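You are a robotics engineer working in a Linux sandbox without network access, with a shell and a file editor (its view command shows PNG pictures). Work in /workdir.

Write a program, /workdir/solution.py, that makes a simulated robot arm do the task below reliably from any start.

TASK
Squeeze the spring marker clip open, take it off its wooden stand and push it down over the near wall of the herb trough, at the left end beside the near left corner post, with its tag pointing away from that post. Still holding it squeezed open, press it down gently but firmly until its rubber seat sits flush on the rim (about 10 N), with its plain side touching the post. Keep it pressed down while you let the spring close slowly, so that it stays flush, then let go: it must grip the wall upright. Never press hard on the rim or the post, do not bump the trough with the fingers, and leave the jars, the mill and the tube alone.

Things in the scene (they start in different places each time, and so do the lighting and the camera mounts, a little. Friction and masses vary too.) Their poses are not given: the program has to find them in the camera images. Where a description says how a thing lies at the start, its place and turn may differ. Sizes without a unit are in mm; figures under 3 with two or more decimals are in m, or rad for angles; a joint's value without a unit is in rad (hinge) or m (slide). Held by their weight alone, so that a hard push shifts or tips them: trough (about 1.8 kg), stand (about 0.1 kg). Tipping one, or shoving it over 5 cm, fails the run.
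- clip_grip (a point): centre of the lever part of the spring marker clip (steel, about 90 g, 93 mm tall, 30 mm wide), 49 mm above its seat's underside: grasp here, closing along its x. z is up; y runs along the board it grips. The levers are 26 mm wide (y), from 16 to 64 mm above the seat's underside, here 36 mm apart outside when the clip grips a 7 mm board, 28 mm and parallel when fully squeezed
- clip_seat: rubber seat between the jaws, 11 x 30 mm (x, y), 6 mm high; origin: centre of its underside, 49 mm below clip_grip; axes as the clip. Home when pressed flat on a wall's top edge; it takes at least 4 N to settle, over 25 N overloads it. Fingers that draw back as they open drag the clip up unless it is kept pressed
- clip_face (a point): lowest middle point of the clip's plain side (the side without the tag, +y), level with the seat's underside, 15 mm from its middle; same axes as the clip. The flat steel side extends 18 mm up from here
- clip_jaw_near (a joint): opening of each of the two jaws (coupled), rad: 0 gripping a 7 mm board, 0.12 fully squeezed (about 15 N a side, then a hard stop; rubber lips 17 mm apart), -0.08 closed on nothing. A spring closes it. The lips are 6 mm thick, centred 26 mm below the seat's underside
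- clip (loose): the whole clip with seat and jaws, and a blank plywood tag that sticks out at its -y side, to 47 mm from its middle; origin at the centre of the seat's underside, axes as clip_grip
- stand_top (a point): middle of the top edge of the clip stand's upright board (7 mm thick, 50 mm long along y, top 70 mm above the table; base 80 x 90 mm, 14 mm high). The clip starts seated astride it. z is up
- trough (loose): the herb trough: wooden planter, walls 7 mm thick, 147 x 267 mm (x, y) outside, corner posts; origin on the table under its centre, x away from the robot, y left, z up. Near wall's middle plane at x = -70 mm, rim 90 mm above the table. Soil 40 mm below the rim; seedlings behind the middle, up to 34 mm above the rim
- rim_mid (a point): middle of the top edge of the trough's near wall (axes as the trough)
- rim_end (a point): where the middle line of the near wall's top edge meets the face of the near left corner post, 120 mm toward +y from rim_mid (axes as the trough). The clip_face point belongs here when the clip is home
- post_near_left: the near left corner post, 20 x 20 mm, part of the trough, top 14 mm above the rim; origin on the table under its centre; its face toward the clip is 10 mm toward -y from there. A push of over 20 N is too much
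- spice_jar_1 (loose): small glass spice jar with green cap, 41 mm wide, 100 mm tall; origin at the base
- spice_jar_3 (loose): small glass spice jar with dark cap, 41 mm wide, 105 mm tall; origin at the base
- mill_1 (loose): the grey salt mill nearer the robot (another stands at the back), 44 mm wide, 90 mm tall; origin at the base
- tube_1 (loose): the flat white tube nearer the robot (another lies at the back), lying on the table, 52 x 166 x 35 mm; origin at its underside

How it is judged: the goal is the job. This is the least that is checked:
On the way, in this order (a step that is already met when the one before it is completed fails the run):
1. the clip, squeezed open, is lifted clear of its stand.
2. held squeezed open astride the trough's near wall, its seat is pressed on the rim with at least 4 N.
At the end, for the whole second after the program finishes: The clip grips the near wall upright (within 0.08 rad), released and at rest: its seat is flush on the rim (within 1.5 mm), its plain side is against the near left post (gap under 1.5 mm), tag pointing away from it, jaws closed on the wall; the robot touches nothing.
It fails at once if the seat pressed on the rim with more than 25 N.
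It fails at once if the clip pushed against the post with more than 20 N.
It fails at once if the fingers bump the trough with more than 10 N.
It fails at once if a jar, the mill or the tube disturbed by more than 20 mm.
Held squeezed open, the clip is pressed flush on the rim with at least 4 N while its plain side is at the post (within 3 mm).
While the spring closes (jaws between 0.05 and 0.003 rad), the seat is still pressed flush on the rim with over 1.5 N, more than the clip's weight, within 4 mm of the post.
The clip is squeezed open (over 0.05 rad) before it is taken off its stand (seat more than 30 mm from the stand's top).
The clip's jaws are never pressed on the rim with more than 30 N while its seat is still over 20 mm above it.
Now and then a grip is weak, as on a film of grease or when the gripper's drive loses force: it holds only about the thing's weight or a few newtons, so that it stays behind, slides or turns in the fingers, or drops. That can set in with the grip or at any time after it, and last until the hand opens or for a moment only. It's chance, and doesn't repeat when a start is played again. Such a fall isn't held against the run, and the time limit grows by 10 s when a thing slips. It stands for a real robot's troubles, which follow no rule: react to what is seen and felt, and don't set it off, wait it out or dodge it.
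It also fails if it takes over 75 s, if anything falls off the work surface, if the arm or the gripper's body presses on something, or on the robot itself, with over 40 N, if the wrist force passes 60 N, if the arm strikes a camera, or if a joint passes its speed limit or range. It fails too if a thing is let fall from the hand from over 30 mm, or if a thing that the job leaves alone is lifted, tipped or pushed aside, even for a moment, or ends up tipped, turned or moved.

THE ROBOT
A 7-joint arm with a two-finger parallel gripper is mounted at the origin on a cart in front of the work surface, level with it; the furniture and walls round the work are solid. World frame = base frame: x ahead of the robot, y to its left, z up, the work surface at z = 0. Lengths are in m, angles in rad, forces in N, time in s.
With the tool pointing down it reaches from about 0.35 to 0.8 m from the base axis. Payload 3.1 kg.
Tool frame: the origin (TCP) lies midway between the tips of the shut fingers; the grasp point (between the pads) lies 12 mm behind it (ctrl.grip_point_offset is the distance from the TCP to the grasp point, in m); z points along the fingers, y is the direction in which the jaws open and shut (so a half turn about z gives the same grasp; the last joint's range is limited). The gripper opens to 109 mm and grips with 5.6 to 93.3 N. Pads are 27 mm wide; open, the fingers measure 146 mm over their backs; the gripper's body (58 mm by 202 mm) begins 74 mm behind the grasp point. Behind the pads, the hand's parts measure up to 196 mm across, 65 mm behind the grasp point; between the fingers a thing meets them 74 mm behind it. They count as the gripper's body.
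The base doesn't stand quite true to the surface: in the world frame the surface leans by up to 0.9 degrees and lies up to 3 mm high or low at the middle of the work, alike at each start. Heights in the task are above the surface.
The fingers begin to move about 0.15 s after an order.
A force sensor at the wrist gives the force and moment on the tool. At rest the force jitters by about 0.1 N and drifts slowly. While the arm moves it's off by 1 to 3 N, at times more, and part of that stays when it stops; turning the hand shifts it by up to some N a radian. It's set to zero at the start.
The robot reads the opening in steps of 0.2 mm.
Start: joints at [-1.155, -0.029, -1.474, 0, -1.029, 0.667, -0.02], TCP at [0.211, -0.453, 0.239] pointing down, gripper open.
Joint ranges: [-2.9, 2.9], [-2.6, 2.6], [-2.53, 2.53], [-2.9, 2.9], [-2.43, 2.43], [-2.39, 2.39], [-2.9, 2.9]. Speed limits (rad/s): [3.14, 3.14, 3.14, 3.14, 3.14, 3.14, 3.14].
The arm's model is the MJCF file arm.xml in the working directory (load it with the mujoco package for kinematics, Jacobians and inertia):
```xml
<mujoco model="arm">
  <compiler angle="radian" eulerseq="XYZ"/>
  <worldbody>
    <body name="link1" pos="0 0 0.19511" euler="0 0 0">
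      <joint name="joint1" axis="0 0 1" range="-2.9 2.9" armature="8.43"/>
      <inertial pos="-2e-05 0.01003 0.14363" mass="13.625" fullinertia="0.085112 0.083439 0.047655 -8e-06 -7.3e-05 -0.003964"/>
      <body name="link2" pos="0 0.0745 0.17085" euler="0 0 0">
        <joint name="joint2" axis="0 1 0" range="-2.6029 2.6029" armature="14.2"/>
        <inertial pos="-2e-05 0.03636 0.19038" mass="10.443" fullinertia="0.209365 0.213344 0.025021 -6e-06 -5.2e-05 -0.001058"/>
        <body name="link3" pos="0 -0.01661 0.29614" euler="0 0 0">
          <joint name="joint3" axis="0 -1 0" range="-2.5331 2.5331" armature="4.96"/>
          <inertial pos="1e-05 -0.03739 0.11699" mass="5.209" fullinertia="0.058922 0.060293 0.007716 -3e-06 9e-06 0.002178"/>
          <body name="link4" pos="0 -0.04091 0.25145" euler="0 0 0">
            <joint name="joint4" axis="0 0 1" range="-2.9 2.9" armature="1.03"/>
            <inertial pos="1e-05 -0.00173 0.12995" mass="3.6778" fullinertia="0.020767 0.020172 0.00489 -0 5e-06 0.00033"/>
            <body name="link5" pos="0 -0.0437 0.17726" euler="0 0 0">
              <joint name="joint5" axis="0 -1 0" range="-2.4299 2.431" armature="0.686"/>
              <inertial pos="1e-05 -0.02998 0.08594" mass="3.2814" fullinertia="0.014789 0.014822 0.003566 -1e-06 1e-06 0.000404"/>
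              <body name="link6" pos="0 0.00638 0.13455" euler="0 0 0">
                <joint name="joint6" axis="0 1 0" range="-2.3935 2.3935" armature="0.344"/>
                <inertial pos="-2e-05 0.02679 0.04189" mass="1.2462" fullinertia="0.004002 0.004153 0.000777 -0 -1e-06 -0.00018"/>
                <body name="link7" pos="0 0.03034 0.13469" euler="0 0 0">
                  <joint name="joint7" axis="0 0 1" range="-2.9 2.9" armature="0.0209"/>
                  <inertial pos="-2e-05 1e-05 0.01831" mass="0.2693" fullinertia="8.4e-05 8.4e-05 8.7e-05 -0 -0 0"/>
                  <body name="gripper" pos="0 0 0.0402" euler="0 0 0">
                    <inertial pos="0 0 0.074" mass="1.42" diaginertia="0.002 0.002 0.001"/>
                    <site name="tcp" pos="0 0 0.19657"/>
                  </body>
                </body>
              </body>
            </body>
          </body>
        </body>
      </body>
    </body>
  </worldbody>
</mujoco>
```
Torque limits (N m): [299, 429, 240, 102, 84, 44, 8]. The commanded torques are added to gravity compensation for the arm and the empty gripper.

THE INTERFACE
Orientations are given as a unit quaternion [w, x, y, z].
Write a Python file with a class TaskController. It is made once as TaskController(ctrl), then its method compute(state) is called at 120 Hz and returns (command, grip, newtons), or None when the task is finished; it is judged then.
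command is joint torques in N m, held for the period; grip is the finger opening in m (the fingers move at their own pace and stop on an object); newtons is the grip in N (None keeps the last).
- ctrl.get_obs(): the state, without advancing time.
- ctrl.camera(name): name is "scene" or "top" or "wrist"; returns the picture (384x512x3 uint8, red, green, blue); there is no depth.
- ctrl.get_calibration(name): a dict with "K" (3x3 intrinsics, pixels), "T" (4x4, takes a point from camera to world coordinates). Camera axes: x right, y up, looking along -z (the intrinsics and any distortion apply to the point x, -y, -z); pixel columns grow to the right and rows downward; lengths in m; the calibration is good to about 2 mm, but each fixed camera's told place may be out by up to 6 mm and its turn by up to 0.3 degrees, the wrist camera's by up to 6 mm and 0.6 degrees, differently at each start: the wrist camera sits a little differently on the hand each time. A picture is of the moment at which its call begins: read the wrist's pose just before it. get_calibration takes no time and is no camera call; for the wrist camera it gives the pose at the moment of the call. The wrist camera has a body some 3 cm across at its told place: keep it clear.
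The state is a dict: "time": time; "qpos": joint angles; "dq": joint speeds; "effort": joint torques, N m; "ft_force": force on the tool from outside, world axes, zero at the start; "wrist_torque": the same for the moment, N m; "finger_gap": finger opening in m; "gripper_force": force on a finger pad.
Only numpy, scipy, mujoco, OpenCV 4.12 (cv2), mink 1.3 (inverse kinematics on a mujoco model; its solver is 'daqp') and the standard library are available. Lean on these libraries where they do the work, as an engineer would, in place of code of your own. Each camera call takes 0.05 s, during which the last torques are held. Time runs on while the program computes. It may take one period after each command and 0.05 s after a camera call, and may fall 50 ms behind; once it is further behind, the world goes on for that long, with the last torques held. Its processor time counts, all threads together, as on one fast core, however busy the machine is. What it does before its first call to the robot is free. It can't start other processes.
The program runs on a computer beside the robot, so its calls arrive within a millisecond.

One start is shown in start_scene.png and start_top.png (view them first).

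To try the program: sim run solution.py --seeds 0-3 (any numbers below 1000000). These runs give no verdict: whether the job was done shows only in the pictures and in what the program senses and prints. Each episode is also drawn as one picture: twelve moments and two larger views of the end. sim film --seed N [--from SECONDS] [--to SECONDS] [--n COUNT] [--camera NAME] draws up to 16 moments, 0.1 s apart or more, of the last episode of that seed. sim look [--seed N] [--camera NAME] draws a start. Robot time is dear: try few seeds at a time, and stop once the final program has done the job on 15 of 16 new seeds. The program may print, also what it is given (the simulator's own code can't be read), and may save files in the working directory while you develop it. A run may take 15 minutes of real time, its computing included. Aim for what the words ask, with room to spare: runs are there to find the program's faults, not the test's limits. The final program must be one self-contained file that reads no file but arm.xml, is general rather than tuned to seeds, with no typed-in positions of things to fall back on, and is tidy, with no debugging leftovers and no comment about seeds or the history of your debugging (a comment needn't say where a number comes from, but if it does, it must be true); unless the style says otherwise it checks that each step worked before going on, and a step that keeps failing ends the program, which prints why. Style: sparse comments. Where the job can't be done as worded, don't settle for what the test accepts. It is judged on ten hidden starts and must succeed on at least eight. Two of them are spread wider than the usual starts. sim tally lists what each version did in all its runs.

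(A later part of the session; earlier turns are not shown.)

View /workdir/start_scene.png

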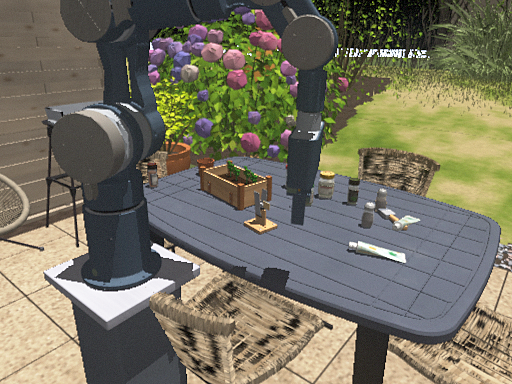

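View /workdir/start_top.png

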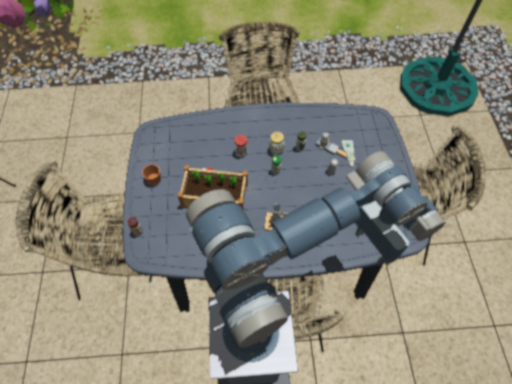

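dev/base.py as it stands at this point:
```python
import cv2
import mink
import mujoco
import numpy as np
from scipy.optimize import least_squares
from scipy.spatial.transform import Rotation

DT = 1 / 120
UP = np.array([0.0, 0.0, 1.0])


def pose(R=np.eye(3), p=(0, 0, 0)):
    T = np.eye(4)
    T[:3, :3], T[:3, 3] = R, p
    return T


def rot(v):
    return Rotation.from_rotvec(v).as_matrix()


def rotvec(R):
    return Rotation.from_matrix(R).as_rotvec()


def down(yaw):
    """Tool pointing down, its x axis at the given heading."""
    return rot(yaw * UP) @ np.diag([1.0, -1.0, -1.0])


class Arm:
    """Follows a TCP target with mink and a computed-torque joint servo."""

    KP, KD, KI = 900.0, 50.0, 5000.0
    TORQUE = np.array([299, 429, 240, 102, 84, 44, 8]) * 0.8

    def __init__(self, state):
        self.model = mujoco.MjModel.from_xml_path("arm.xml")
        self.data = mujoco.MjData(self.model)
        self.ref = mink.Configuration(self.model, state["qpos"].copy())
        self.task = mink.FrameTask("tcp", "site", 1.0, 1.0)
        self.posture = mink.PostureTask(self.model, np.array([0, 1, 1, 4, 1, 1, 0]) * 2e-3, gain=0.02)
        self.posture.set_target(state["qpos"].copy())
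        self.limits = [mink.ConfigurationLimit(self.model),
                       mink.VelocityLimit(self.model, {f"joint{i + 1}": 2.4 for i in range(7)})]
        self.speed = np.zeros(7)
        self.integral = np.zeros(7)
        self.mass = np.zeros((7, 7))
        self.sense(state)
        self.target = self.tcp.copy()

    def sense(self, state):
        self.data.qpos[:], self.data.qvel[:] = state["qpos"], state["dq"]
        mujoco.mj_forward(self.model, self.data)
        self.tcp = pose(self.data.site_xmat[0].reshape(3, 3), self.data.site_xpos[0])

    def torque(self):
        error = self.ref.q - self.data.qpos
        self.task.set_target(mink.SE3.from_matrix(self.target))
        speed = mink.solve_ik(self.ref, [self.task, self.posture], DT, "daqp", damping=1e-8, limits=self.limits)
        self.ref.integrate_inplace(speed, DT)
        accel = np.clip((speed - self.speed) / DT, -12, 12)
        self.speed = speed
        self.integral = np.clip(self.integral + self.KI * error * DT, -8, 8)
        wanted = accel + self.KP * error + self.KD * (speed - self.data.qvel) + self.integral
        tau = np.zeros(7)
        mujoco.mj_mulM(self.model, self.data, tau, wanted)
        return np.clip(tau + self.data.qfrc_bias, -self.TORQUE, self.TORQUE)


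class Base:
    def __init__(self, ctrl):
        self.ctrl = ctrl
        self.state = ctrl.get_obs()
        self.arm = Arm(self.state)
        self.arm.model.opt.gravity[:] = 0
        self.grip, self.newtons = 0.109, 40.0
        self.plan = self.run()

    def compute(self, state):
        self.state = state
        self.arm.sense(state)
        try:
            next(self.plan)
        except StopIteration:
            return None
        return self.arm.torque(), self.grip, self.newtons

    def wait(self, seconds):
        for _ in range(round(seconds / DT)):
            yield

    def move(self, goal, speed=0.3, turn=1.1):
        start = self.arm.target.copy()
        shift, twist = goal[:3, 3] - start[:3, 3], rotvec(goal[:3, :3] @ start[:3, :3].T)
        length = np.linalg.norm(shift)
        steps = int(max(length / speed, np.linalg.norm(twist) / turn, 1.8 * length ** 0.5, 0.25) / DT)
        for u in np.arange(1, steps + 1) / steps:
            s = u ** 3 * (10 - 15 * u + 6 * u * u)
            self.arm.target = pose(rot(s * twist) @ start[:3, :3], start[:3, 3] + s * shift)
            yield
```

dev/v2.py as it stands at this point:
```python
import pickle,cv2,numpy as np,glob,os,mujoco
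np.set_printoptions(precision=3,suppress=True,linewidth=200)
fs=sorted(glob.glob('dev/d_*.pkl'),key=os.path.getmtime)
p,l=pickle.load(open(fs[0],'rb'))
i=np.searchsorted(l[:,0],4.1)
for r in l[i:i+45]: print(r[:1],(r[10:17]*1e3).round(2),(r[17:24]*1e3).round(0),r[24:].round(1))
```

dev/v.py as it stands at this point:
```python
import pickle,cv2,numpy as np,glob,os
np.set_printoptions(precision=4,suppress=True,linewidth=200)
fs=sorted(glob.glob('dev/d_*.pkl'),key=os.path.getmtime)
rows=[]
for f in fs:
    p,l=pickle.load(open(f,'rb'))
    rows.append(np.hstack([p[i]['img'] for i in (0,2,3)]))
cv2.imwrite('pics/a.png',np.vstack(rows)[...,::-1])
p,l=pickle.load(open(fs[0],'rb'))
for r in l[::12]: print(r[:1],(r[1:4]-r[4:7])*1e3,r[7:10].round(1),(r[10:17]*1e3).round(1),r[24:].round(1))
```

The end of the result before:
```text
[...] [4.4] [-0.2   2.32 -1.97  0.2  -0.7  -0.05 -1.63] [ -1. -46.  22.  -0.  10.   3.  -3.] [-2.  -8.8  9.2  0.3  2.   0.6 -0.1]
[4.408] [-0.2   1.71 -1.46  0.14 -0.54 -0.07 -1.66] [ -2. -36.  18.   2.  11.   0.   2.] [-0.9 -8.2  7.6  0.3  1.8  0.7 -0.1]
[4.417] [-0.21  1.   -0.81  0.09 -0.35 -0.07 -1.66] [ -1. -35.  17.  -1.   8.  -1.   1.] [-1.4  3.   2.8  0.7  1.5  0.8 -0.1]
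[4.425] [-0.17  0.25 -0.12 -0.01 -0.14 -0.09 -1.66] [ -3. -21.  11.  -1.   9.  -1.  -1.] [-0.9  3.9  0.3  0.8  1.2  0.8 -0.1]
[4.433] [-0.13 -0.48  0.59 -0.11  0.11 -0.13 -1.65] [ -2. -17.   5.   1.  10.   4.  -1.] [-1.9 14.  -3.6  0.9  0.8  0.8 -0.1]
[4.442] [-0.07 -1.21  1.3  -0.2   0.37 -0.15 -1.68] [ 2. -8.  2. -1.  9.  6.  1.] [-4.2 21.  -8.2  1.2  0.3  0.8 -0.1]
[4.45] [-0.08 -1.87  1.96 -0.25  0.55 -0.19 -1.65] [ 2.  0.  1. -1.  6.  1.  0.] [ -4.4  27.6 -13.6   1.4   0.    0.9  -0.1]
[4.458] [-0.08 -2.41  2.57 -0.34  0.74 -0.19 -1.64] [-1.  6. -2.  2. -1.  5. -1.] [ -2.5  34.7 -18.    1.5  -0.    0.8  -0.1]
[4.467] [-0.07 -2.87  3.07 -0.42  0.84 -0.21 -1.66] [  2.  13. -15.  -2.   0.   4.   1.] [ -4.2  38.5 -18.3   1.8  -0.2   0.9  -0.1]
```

```bash
cd /workdir; python - <<'E'
s=open('dev/base.py').read()
s=s.replace("    KP, KD, KI = 900.0, 50.0, 5000.0\n","""    KP = np.array([4500, 5000, 3200, 1200, 1000, 500, 30.0])
    KD = np.array([480, 620, 290, 55, 42, 20, 1.0])
    KI = 4 * KP
""")
s=s.replace("""        self.integral = np.clip(self.integral + self.KI * error * DT, -8, 8)
        wanted = accel + self.KP * error + self.KD * (speed - self.data.qvel) + self.integral
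        tau = np.zeros(7)
        mujoco.mj_mulM(self.model, self.data, tau, wanted)
        return np.clip(tau + self.data.qfrc_bias, -self.TORQUE, self.TORQUE)
""","""        self.integral = np.clip(self.integral + self.KI * error * DT, -0.2 * self.TORQUE, 0.2 * self.TORQUE)
        tau = np.zeros(7)
        mujoco.mj_mulM(self.model, self.data, tau, accel)
        tau += self.data.qfrc_bias + self.KP * error + self.KD * (speed - self.data.qvel) + self.integral
        return np.clip(tau, -self.TORQUE, self.TORQUE)
""").replace("        self.mass = np.zeros((7, 7))\n","")
open('dev/base.py','w').write(s)
E
cat > dev/coarse.py <<'E'


def project(K, T, points):
    c = (points - T[:3, 3]) @ T[:3, :3]
    return K[:2, 2] + np.c_[c[:, 0], -c[:, 1]] / -c[:, 2:] * np.diag(K)[:2]


def woodiness(image):
    r, g, b = cv2.split(image.astype(np.float32))
    warm = np.clip(((r - b) / (r + 10) - 0.12) / 0.1, 0, 1)
    return warm * (r >= g) * (g > 0.5 * r)


def search(K, T, feature, height, parts, yaws, cell):
    """Best planar pose of a pattern of weighted boxes (x, y, half x, half y, weight) at a height."""
    xs, ys = np.arange(0.2, 0.95, cell), np.arange(-0.55, 0.65, cell)
    grid = np.stack([*np.meshgrid(xs, ys, indexing="ij"), np.full((len(xs), len(ys)), height)], -1)
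    uv = project(K, T, grid.reshape(-1, 3)).reshape(len(xs), len(ys), 2).astype(np.float32)
    flat = cv2.remap(feature, uv, None, cv2.INTER_LINEAR)
    n = int(max(np.hypot(abs(x) + a, abs(y) + b) for x, y, a, b, _ in parts) / cell) + 1
    gx, gy = np.mgrid[-n:n + 1, -n:n + 1] * cell
    best = (-np.inf, None)
    for yaw in yaws:
        u, v = gx * np.cos(yaw) + gy * np.sin(yaw), gy * np.cos(yaw) - gx * np.sin(yaw)
        pattern = np.zeros(gx.shape, np.float32)
        for x, y, a, b, weight in parts:
            pattern[(abs(u - x) <= a) & (abs(v - y) <= b)] = weight
        pattern /= np.where(pattern > 0, pattern[pattern > 0].sum(), -pattern[pattern < 0].sum())
        _, score, _, (j, i) = cv2.minMaxLoc(cv2.filter2D(flat, -1, pattern, borderType=cv2.BORDER_CONSTANT))
        if score > best[0]:
            best = (score, pose(rot(yaw * UP), (xs[i], ys[j], 0)))
    return best


TROUGH_PATTERN = [(0, 0, 0.095, 0.155, -1), (0, 0, 0.08, 0.14, 0), (0, 0, 0.0735, 0.1335, 1), (0, 0, 0.06, 0.12, 0)]
STAND_PATTERN = [(0, 0, 0.056, 0.061, -1), (0, 0, 0.042, 0.047, 0), (0, 0, 0.04, 0.045, 1)]
E
cat > dev/v3.py <<'E'
exec(open('dev/base.py').read()+open('dev/coarse.py').read())
import pickle,glob,os,time
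fs=sorted(glob.glob('dev/d_*.pkl'),key=os.path.getmtime)
rows=[]
for f in fs:
    p=pickle.load(open(f,'rb'))[0][2]
    w=woodiness(p['img']); rows.append(w*255);t=time.process_time()
    for h,pat,c in((.09,TROUGH_PATTERN,.004),(.014,STAND_PATTERN,.003)):
        s,T=search(p['K'],p['T'],w,h,pat,np.radians(np.arange(-90,90,4)),c);print(s,T[:2,3],np.degrees(rotvec(T[:3,:3])[2]),time.process_time()-t)
cv2.imwrite('pics/a.png',np.vstack([np.hstack(rows[:2]),np.hstack(rows[2:])]))
E
python dev/v3.py
```

View /workdir/pics/a.png

```text
0.6526471972465515 [0.58  0.118] -18.000000000000004 0.8411583300000001
0.7223635911941528 [ 0.605 -0.169] 14.0 2.051380707
0.9228418469429016 [0.5   0.214] 21.999999999999996 0.7672445959999998
0.8954179883003235 [ 0.386 -0.226] -6.000000000000002 2.0226932100000004
0.7911403775215149 [0.556 0.094] 6.000000000000002 0.7259308739999994
0.8270078301429749 [ 0.401 -0.205] -18.000000000000004 1.818696665
0.55635005235672 [0.596 0.122] -18.000000000000004 0.6887762849999994
0.701935350894928 [ 0.608 -0.169] -26.000000000000004 1.8403567889999994
[ WARN:0@8.667] global loadsave.cpp:1063 imwrite_ Unsupported depth image for selected encoder is fallbacked to CV_8U.
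```

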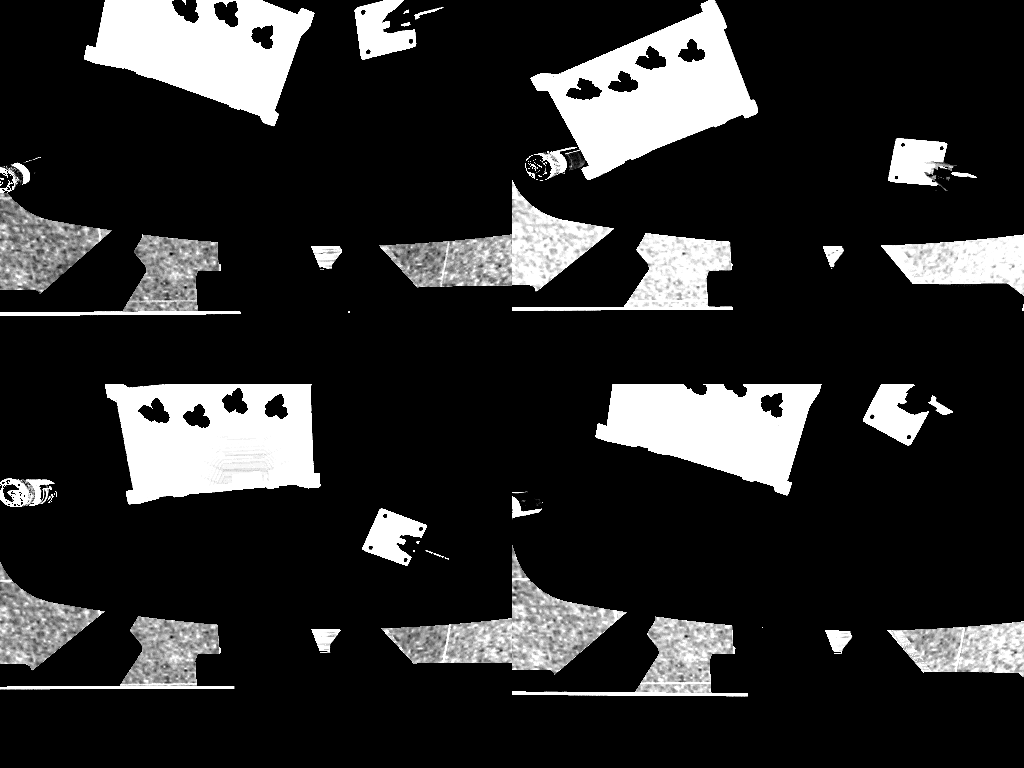

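```bash
cd /workdir; rm dev/d_*; cat > dev/t1.py <<'E'
import pickle,time
cv2.setNumThreads(1)
np.set_printoptions(precision=4,suppress=True,linewidth=160)
class TaskController(Base):
    def snap(s,cam='wrist'):
        st=s.ctrl.get_obs(); s.arm.sense(st); c=s.ctrl.get_calibration(cam)
        s.pics.append(dict(cam=cam,K=c['K'],T=c['T'],tcp=s.arm.tcp.copy(),img=s.ctrl.camera(cam),q=st['qpos']))
        return s.pics[-1]
    def compute(s,st):
        r=Base.compute(s,st)
        s.log.append(np.r_[st['time'],s.arm.tcp[:3,3],s.arm.target[:3,3],st['ft_force'],st['qpos']-s.arm.ref.q,st['dq'],r[0] if r else np.zeros(7)])
        return r
    log=[]
    def view(s,pt,yaw,tilt,dist,roll=0):
        R=down(yaw)@rot([roll,tilt,0])
        ray=s.mount[:3,:3]@np.array([0,.15,-1]);ray/=np.linalg.norm(ray)
        yield from s.move(pose(R,pt-R@(s.mount[:3,3]+dist*ray)))
        yield from s.wait(.3)
        s.snap();print(s.state['time'],s.arm.tcp[:3,3],(s.arm.tcp-s.arm.target)[:3,3]*1e3,s.state['qpos'])
    def run(s):
        s.pics=[]
        s.mount=np.linalg.inv(s.arm.tcp)@s.ctrl.get_calibration('wrist')['T']
        yield from s.view(np.array([.56,.06,0]),np.pi,-.2,.7)
        p=s.pics[-1];w=woodiness(p['img']);t=time.process_time()
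        a,tr=search(p['K'],p['T'],w,.09,TROUGH_PATTERN,np.radians(np.arange(-90,90,5)),.006)
        yield
        b,st=search(p['K'],p['T'],w,.014,STAND_PATTERN,np.radians(np.arange(-45,45,6)),.004)
        print(a,b,time.process_time()-t)
        yt,ys=rotvec(tr[:3,:3])[2],rotvec(st[:3,:3])[2]
        c=(tr@[-.03,.06,.09,1])[:3]
        yield from s.view(c,np.pi+yt,-.2,.33)
        yield from s.view(c,1.5*np.pi+yt,0,.33)
        c=(st@[0,0,.08,1])[:3]
        yield from s.view(c,1.5*np.pi+ys,0.3,.30)
        yield from s.view(c,1.5*np.pi+ys,0,.28)
        yield from s.view(c,1.*np.pi+ys,0.4,.28)
        yield from s.view(c,0.6*np.pi+ys,0.3,.30)
        pickle.dump((s.pics,np.array(s.log),tr,st),open('dev/d_%d.pkl'%(time.time()*10%1e6),'wb'))
E
cat dev/base.py dev/coarse.py dev/t1.py > dev/r.py; sim run dev/r.py --seeds 4-6; cat > dev/v.py <<'E'
import pickle,cv2,numpy as np,glob,os
np.set_printoptions(precision=4,suppress=True,linewidth=200)
fs=sorted(glob.glob('dev/d_*.pkl'),key=os.path.getmtime)
rows=[]
for f in fs:
    p,l=pickle.load(open(f,'rb'))[:2]
    rows.append(np.hstack([p[i]['img'] for i in (0,1,2)]))
cv2.imwrite('pics/a.png',np.vstack(rows)[...,::-1])
rows=[]
for f in fs:
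    p,l=pickle.load(open(f,'rb'))[:2]
    rows.append(np.hstack([cv2.resize(p[i]['img'][50:250,170:340],None,fx=3,fy=3,interpolation=cv2.INTER_CUBIC) for i in (3,4,5,6)]))
cv2.imwrite('pics/b.png',np.vstack(rows)[...,::-1])
for r in l[:900:10]: print(r[:1],(r[1:4]-r[4:7])*1e3,r[7:10].round(1),(r[10:17]*1e3).round(1))
E
python dev/v.py
```

View /workdir/pics/a.png

View /workdir/pics/b.png

```text
seed 4: ran (12.62 s, 0.23 s of it while the program computed)
  peaks (forces smoothed over 0.04 s; joint_speed as a share of its limit): {'wrist_N': 8.47, 'joint_speed': 0.76}
  printed:
    2.4333 [0.4685 0.0712 0.5082] [0.3596 0.3261 0.257 ] [ 0.1644 -0.1904 -1.0829 -0.0367 -1.0898  0.9612  0.1466]
    0.910588264465332 0.7722863554954529 1.019688458
    3.9917 [0.5259 0.1443 0.2282] [ 0.401   0.1564 -0.4427] [ 0.3509 -0.0986 -1.5888 -0.1153 -0.9694  0.5174  0.6145]
    5.775 [0.5677 0.0806 0.2395] [ 0.1196 -0.0361  0.0361] [ 0.1234  0.1866 -1.2639  0.0002 -0.9303  0.7608 -1.1898]
    7.225 [ 0.6237 -0.2456  0.2072] [ 0.0946 -0.5884  0.0163] [-0.1842  0.4874 -1.0406 -0.3001 -0.7769  0.8576 -1.5099]
    7.9667 [ 0.6146 -0.2833  0.1809] [1.3468 0.289  0.9826] [-0.4479  0.516  -1.0138  0.0017 -0.761   0.8479 -1.7605]
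    9.775 [ 0.6354 -0.2303  0.1889] [-0.0868  0.0023 -1.0941] [-0.3425  1.1154 -0.3016 -0.0369 -0.3888  1.7356 -0.0897]
    11.2667 [ 0.6467 -0.2354  0.2082] [-0.0901 -0.0499  1.0476] [-0.5287  0.7233 -0.7431  0.2588 -0.6547  1.1788  1.0407]
seed 5: ran (12.68 s, 0.3 s of it while the program computed)
  peaks (forces smoothed over 0.04 s; joint_speed as a share of its limit): {'wrist_N': 7.42, 'joint_speed': 0.75}
  printed:
    2.4333 [0.4685 0.0711 0.5082] [0.3283 0.3128 0.2561] [ 0.1642 -0.1903 -1.0828 -0.0366 -1.0898  0.9613  0.1464]
    0.8012155890464783 0.7175015211105347 0.9022792640000001
    4.05 [0.4817 0.125  0.2282] [ 0.0218 -0.0385 -0.486 ] [ 0.328  -0.2563 -1.7188 -0.0964 -1.0366  0.467   0.5018]
    5.8333 [0.5292 0.0655 0.2395] [ 0.0691 -0.035   0.0051] [ 0.1044  0.0681 -1.3816  0.     -0.9845  0.7075 -1.2961]
    7.2917 [ 0.4593 -0.2589  0.2071] [-0.0653 -0.5632 -0.1149] [-0.2649  0.0957 -1.4636 -0.2946 -0.9764  0.666  -1.3764]
    8.0333 [ 0.4421 -0.2947  0.1809] [ 0.9674 -0.6565  0.9947] [-0.6078  0.079  -1.4896  0.0012 -0.9557  0.6139 -1.7108]
    9.8417 [ 0.4741 -0.2466  0.1898] [ 0.1979 -0.1775 -0.1998] [-0.4914  0.5745 -0.9554 -0.0085 -0.8813  1.1304 -0.018 ]
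    11.3333 [ 0.4834 -0.2535  0.2069] [-0.5235  0.2847 -0.3438] [-0.7242  0.2652 -1.2733  0.257  -0.936   0.8262  1.037 ]
seed 6: ran (12.82 s, 0.25 s of it while the program computed)
  peaks (forces smoothed over 0.04 s; joint_speed as a share of its limit): {'wrist_N': 7.3, 'joint_speed': 0.77}
  printed:
    2.4333 [0.4684 0.0711 0.5081] [0.3282 0.2935 0.2419] [ 0.1643 -0.1905 -1.083  -0.0367 -1.0899  0.9612  0.1464]
    0.9324429035186768 0.7293736338615417 0.7072410710000001
    4.175 [0.4565 0.2677 0.2282] [ 0.2185  0.3433 -0.4135] [ 0.6316 -0.133  -1.6182 -0.1319 -0.9905  0.5146  0.7189]
    5.9583 [0.509  0.2121 0.2396] [ 0.114  -0.0329  0.1082] [ 0.3766  0.1214 -1.3295  0.0002 -0.96    0.7307 -1.1111]
    7.4333 [ 0.5121 -0.1268  0.2071] [ 0.0623 -0.4971 -0.1588] [ 0.0077  0.0813 -1.4788 -0.2967 -0.9771  0.6523 -1.4171]
    8.175 [ 0.507  -0.1662  0.181 ] [ 1.2509 -0.3976  1.0848] [-0.3366  0.0852 -1.4834  0.0012 -0.9532  0.6161 -1.7538]
    9.9833 [ 0.5224 -0.1105  0.1898] [ 0.1805 -0.024  -0.1926] [-0.2088  0.5729 -0.9577 -0.0222 -0.882   1.1288 -0.0531]
    11.475 [ 0.5335 -0.1141  0.2069] [-0.5644  0.1194 -0.3102] [-0.4468  0.2771 -1.2596  0.2512 -0.9342  0.8391  1.0013]
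seed 4 drawn, picture: /workdir/pics/film_9_4.png
seed 5 drawn, picture: /workdir/pics/film_9_5.png
seed 6 drawn, picture: /workdir/pics/film_9_6.png
3 run
[0.] [-0.0002 -0.0003 -0.0002] [0. 0. 0.] [-0.  0.  0. -0.  0.  0.  0.]
[0.0833] [-0.1816 -0.4454 -0.1582] [-0.  -0.4  0.1] [-0.5  0.8  0.4 -0.2  0.6  0.   0.3]
[0.1667] [-0.5824 -1.1491 -0.1993] [ 0.3 -1.4  0.3] [-1.3  1.8  1.1 -0.8  1.5  0.5  1.6]
[0.25] [-1.1287 -0.8987 -0.3405] [-0.6 -1.2  0.2] [-1.7  2.3  1.3 -1.2  1.3  1.6  4.3]
[0.3333] [-0.9232 -1.3087 -0.4313] [-0.6 -1.6 -0.9] [-2.1  3.   1.7 -0.8  1.7  1.1  3.6]
[0.4167] [-0.9731 -1.6861 -0.5215] [-0.8 -0.8 -0.1] [-2.6  3.5  2.  -0.8  2.1  0.9  2.8]
[0.5] [-0.9655 -2.2195 -0.5927] [-0.  -1.2 -0.5] [-3.4  4.2  2.2 -0.7  2.6  0.6  2.2]
[0.5833] [-1.107  -2.5503 -0.8448] [-0.6 -1.1 -0.5] [-4.3  4.8  2.1 -0.7  2.8  0.4  1.6]
[0.6667] [-1.176  -3.1377 -1.1761] [ 0.  -1.4  0.2] [-5.4  5.3  1.7 -0.7  3.  -0.7  0.8]
[0.75] [-0.8171 -4.2222 -1.3533] [-0.8 -0.6 -0.3] [-6.8  5.3  1.1 -0.7  3.2 -3.2 -0.5]
[0.8333] [-1.1509 -4.0129 -1.7383] [ 1.  -0.3  0.4] [-8.2  5.  -0.  -0.4  2.8 -2.7 -7.1]
[0.9167] [-1.8441 -3.6683 -2.8483] [ 1.2  0.3 -1.2] [-9.6  4.4 -2.7 -0.3  2.1 -2.5 -9.6]
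[1.] [-1.9949 -3.7327 -3.0786] [ 0.5 -0.8 -1.4] [-10.8   3.3  -4.   -0.    1.4  -2.6  -8. ]
[1.0833] [-1.5827 -3.363  -2.8147] [1.2 0.6 2. ] [-11.7   1.6  -4.7   1.7   0.6  -2.8  -7.1]
[1.1667] [-1.6712 -2.8858 -2.8884] [1.  0.4 0.1] [-12.   -0.   -5.7   2.8  -0.9  -3.2  -6.3]
[1.25] [-2.9722 -2.8751 -2.3547] [0.6 0.4 0.2] [-11.9  -2.9  -6.    2.1  -3.6  -2.5  -4.9]
[1.3333] [-2.2712 -3.1365 -1.7948] [2.  0.3 1.1] [-11.   -4.2  -6.1   1.9  -3.1  -3.3  -3.5]
[1.4167] [-2.1866 -3.035  -1.7659] [ 2.7 -0.1  0.2] [-9.8 -4.7 -6.4  1.7 -3.2 -3.  -2.1]
[1.5] [-1.8653 -2.7814 -1.3946] [ 2.1  0.3 -1.1] [-8.2 -4.9 -6.   1.4 -3.  -2.9 -0.9]
[1.5833] [-1.507  -2.3776 -1.208 ] [ 1.6 -0.1  0.3] [-6.4 -4.5 -5.4  1.1 -2.7 -2.8  0. ]
[1.6667] [-1.2627 -1.7687 -1.0108] [0.9 1.1 1.2] [-4.6 -3.9 -4.7  0.9 -2.3 -2.3  0.5]
[1.75] [-0.9162 -1.3028 -0.5142] [ 2.2 -0.4  0.6] [-3.1 -3.3 -3.4  0.5 -1.8 -1.9  0.7]
[1.8333] [-0.688  -0.6971 -0.2036] [2.  1.  0.6] [-1.7 -2.5 -2.3  0.5 -1.4 -1.4  1.4]
[1.9167] [-0.4436 -0.3831 -0.003 ] [1.7 0.5 0.6] [-0.8 -1.6 -1.2  0.1 -0.9 -0.8  2.3]
[2.] [-0.2636  0.0174  0.127 ] [1.6 0.1 0.6] [ 0.1 -0.9 -0.4  0.1 -0.5 -0.3  2.8]
[2.0833] [-0.0958  0.1444  0.2505] [ 1.4 -0.2  0.4] [ 0.4 -0.3  0.2 -0.1 -0.2 -0.   2.9]
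[2.1667] [0.0523 0.2112 0.3776] [ 0.8 -0.4  0.2] [ 0.6  0.1  0.8 -0.1 -0.1 -0.   3. ]
[2.25] [0.2895 0.3418 0.6108] [ 1.  -0.1  0.1] [ 0.7  0.5  1.6 -0.1  0.1 -0.   3. ]
[2.3333] [0.3631 0.33   0.6707] [ 0.8 -0.2  0.2] [ 0.7  0.8  1.9 -0.2  0.   0.   3. ]
[2.4167] [0.3835 0.3125 0.3746] [ 0.8 -0.3  0.2] [ 0.7  1.   1.6 -0.2  0.  -0.1  3. ]
[2.775] [-0.9803 -0.078  -0.3533] [ 0.1 -0.7  1.5] [ 0.2  1.4  1.1 -0.  -0.1  3.6  1.7]
[2.8583] [-0.2017 -0.2986  1.4479] [ 0.4 -1.7  2.8] [-0.9  1.3  4.1  0.3  0.7  3.7 -8.3]
[2.9417] [-0.2607 -0.3236  1.7525] [1.  0.7 3.3] [ -1.6   2.1   5.4   1.    1.2   5.4 -10.7]
[3.025] [-1.1826 -0.6649  2.0536] [ 0.1 -0.9  2. ] [ -2.3   2.3   7.    1.4  -0.6   7.2 -11.2]
[3.1083] [-1.4568 -1.0126  2.9624] [ 0.  -0.4  1.6] [ -2.9   1.5   8.3   1.5  -1.6   8.1 -11.8]
[3.1917] [-1.4094 -1.2177  3.6867] [ 2.3 -0.5  0.5] [ -3.2  -0.2   8.1   1.6  -2.3   7.9 -11.5]
[3.275] [-0.8514 -1.2433  4.6369] [ 2.5 -0.1 -0.2] [ -3.1  -2.3   7.7   1.3  -2.6   6.8 -10. ]
[3.3583] [-0.5627 -1.124   4.1965] [ 2.1  0.1 -1. ] [-2.6 -3.2  5.8  1.  -2.8  5.1 -7.6]
[3.4417] [-0.2767 -0.8475  3.495 ] [ 2.7  0.2 -2.3] [-1.9 -3.5  3.9  0.7 -2.4  3.5 -4.5]
[3.525] [ 0.3541 -0.4544  3.0894] [ 1.   0.4 -2.3] [-1.2 -3.6  2.6  0.3 -1.4  1.8 -1.3]
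[3.6083] [ 0.6917 -0.0706  2.5185] [ 1.5  0.9 -1.5] [-0.5 -3.3  1.4 -0.1 -0.5  0.5  1.2]
[3.6917] [1.0196 0.1087 2.4046] [ 0.9 -0.1  0.2] [-0.1 -3.2  1.1 -0.4  0.2 -0.1  2.1]
[3.775] [1.0528 0.2697 1.476 ] [1.3 0.2 1. ] [ 0.2 -2.   0.3 -0.5  1.  -0.6  2.1]
[3.8583] [-0.1671 -0.0542 -0.6368] [ 0.4 -0.3 -0.4] [ 0.3 -0.  -1.4 -0.3  0.9  0.1  2.1]
[3.9417] [ 0.3251  0.1072 -0.4872] [ 1.  -0.2  0.3] [ 0.3  0.3 -1.  -0.4  1.6 -0.2  2.2]
[4.075] [-0.2284 -0.0839 -0.8771] [ 0.2 -0.4  0. ] [ 0.4  0.5 -1.3 -0.5  0.7 -0.2  2.6]
[4.1583] [-0.1904  0.1807 -1.0186] [ 0.4 -0.2  0.2] [ 1.8  0.5 -1.8 -1.6  1.  -0.6  9.6]
[4.2417] [-0.1171  0.1581 -1.0998] [ 0.7 -0.6 -0.5] [ 2.2  0.4 -2.1 -2.1  0.5 -1.6 12.3]
[4.325] [ 0.0664  0.5063 -0.7199] [ 0.8  0.1 -0.3] [ 2.7 -0.1 -1.8 -2.1 -0.2 -2.7 15.6]
[4.4083] [-0.6055  0.2059 -0.5916] [ 0.4 -0.4  0.5] [ 2.9 -0.7 -1.7 -2.5 -1.6 -2.2 19.5]
[4.4917] [-0.8533  0.275  -0.7133] [ 0.6  0.2 -0.6] [ 3.1 -1.1 -2.3 -2.5 -1.6 -2.2 22.7]
[4.575] [-0.6125  0.4455 -0.4611] [ 1.2  1.1 -0.2] [ 3.3 -1.9 -2.7 -2.6 -1.2 -2.6 24.8]
[4.6583] [-0.4987  0.6058 -0.3726] [ 2.4  0.2 -0.3] [ 3.2 -2.5 -3.3 -2.2 -0.8 -3.  25.2]
[4.7417] [-0.6201  0.7191 -0.4124] [ 2.  -0.5  0.5] [ 2.9 -3.1 -3.9 -1.7 -0.9 -3.3 24.1]
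[4.825] [-0.5506  0.8188 -0.3752] [ 2.3 -0.1  1.4] [ 2.5 -3.4 -4.2 -1.  -0.6 -3.5 21.6]
[4.9083] [-0.6278  0.8689 -0.3773] [ 2.  -0.1 -0.2] [ 2.  -3.4 -4.3 -0.4 -0.7 -3.3 18.1]
[4.9917] [-0.4875  0.8327 -0.1351] [ 2.1 -0.2 -0.2] [ 1.5 -3.4 -3.9  0.1 -0.5 -3.  13.9]
[5.075] [-0.4803  1.3047  0.0631] [ 2.   1.1 -0. ] [ 0.8 -3.2 -3.2  1.9 -0.5 -2.4  9.5]
[5.1583] [-0.4644  1.4908  0.1073] [ 2.4  0.8 -0.1] [ 0.6 -2.5 -2.5  2.5 -0.4 -1.7  4.9]
[5.2417] [-0.2892  0.7756  0.2076] [ 2.6  0.3 -0.3] [ 0.1 -1.8 -1.5  1.6 -0.3 -1.   0.7]
[5.325] [-0.1107  0.4502  0.2497] [2.2 0.5 0.1] [-0.1 -1.1 -0.7  1.1 -0.2 -0.5 -2.5]
[5.4083] [-0.0132  0.2297  0.2987] [2.1 0.8 0.1] [-0.2 -0.6 -0.   0.7 -0.   0.1 -4.4]
[5.4917] [-0.0338  0.0582  0.1764] [2.1 0.9 0.2] [-0.2 -0.2  0.2  0.4 -0.1  0.2 -4.5]
[5.575] [ 0.1691 -0.0236  0.1054] [2.2 0.7 0.1] [-0.2  0.2  0.4  0.2  0.1  0.1 -4.4]
[5.6583] [ 0.0556 -0.0141 -0.0331] [ 1.8  1.  -0.1] [-0.2  0.4  0.4  0.2 -0.   0.1 -4.5]
[5.7417] [ 0.1045 -0.0164  0.0068] [2.  0.7 0.2] [-0.2  0.4  0.4  0.2 -0.1  0.  -4.4]
[5.875] [0.3144 0.3322 0.1153] [1.9 1.4 0.2] [ 0.2  0.2  0.3  0.4  0.6  0.1 -4. ]
[5.9583] [-0.1241  1.2489  0.2342] [1.3 2.6 0.3] [ 1.4 -0.5 -0.1  0.9 -0.1 -0.2  2. ]
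[6.0417] [-0.3793  1.6367  0.0963] [ 1.8  2.5 -0. ] [ 1.8 -1.  -0.8  1.4 -0.5 -0.5  5.8]
[6.125] [-0.5252  2.6166  0.069 ] [ 1.   2.4 -0.2] [ 2.5 -1.5 -1.3  2.5 -0.7 -0.9  6.2]
[6.2083] [-0.7125  3.4507  0.0888] [2.2 3.1 0.5] [ 3.2 -2.3 -1.9  3.4 -1.2 -1.1  6.9]
[6.2917] [-0.8625  4.2162  0.0558] [0.9 1.4 0.9] [ 3.9 -3.  -2.6  4.2 -1.7 -1.3  7. ]
[6.375] [-0.9371  4.5928 -0.0438] [ 2.3  0.8 -0.4] [ 4.1 -3.6 -3.3  4.5 -2.3 -1.4  6.4]
[6.4583] [-0.9995  4.6233 -0.1274] [ 1.6 -1.  -1.1] [ 4.2 -4.  -3.7  4.4 -2.6 -1.4  5.2]
[6.5417] [-0.8866  4.2224 -0.0559] [ 3.6 -0.5 -0.3] [ 3.8 -4.  -3.7  3.8 -2.7 -1.2  3.8]
[6.625] [-0.6223  3.3738  0.1926] [ 2.5 -1.1 -0.5] [ 3.1 -3.8 -3.2  2.9 -2.2 -0.9  2.2]
[6.7083] [-0.2643  2.3724  0.4715] [ 2.6 -1.5 -0.3] [ 2.3 -3.2 -2.3  1.9 -1.5 -0.6  0.7]
[6.7917] [0.0593 1.2607 0.7406] [ 2.1 -1.1 -0.9] [ 1.4 -2.3 -1.2  0.8 -0.7 -0.3 -0.5]
[6.875] [0.3377 0.5863 1.0122] [ 2.5 -0.3 -0.4] [ 0.9 -1.7 -0.2  0.1 -0.1  0.1 -1.2]
[6.9583] [0.5295 0.2897 1.1263] [2.2 0.9 0.4] [ 0.7 -1.3  0.5 -0.2  0.1  0.2 -1.2]
[7.0417] [ 0.228  -0.4769  0.4564] [2.  0.4 0.4] [-0.4 -0.1  0.5 -0.4  0.2 -0.  -1.2]
[7.125] [-0.1932 -0.5432 -0.2581] [ 2.2  0.5 -0.2] [-0.6  0.7  0.4 -0.3 -0.1  0.  -1.3]
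[7.2083] [ 0.0215 -0.5633 -0.0517] [2.2 0.5 0.3] [-0.6  0.7  0.6 -0.4  0.  -0.1 -1.2]
[7.3417] [1.0996 2.308  0.454 ] [3.9 6.  1.5] [ 7.1  1.7  1.5 -5.   0.7  2.4  3.9]
[7.425] [0.2948 1.7007 1.2748] [4.4 7.5 1.4] [  9.7   1.    1.7 -10.5  -0.5   3.5  11.9]
[7.5083] [-4.4274 -7.9642  1.0171] [-1.2 -6.5  1.8] [ -2.   -0.9  -0.7 -16.7  -1.2   1.2  14.9]
[7.5917] [-2.9719 -3.3366 -3.4119] [ 0.3 -5.7 -2.2] [-0.8  2.2 -3.7 -8.  -0.5 -2.7  6.4]
[7.675] [ 0.8616  6.3613 -2.0173] [ 1.1  2.5 -1.7] [ 8.8  0.5 -3.   0.4 -1.  -0.  -1.9]
[7.7583] [5.3739 4.3471 3.8971] [5.5 0.9 3.4] [ 7.8 -3.5  2.5  2.1  2.  -1.  -3.6]
[7.8417] [ 0.1053 -0.8051  0.6141] [ 0.4 -1.9 -0.9] [-1.5 -0.9 -0.1  0.7  0.9  0.2 -3.4]
```

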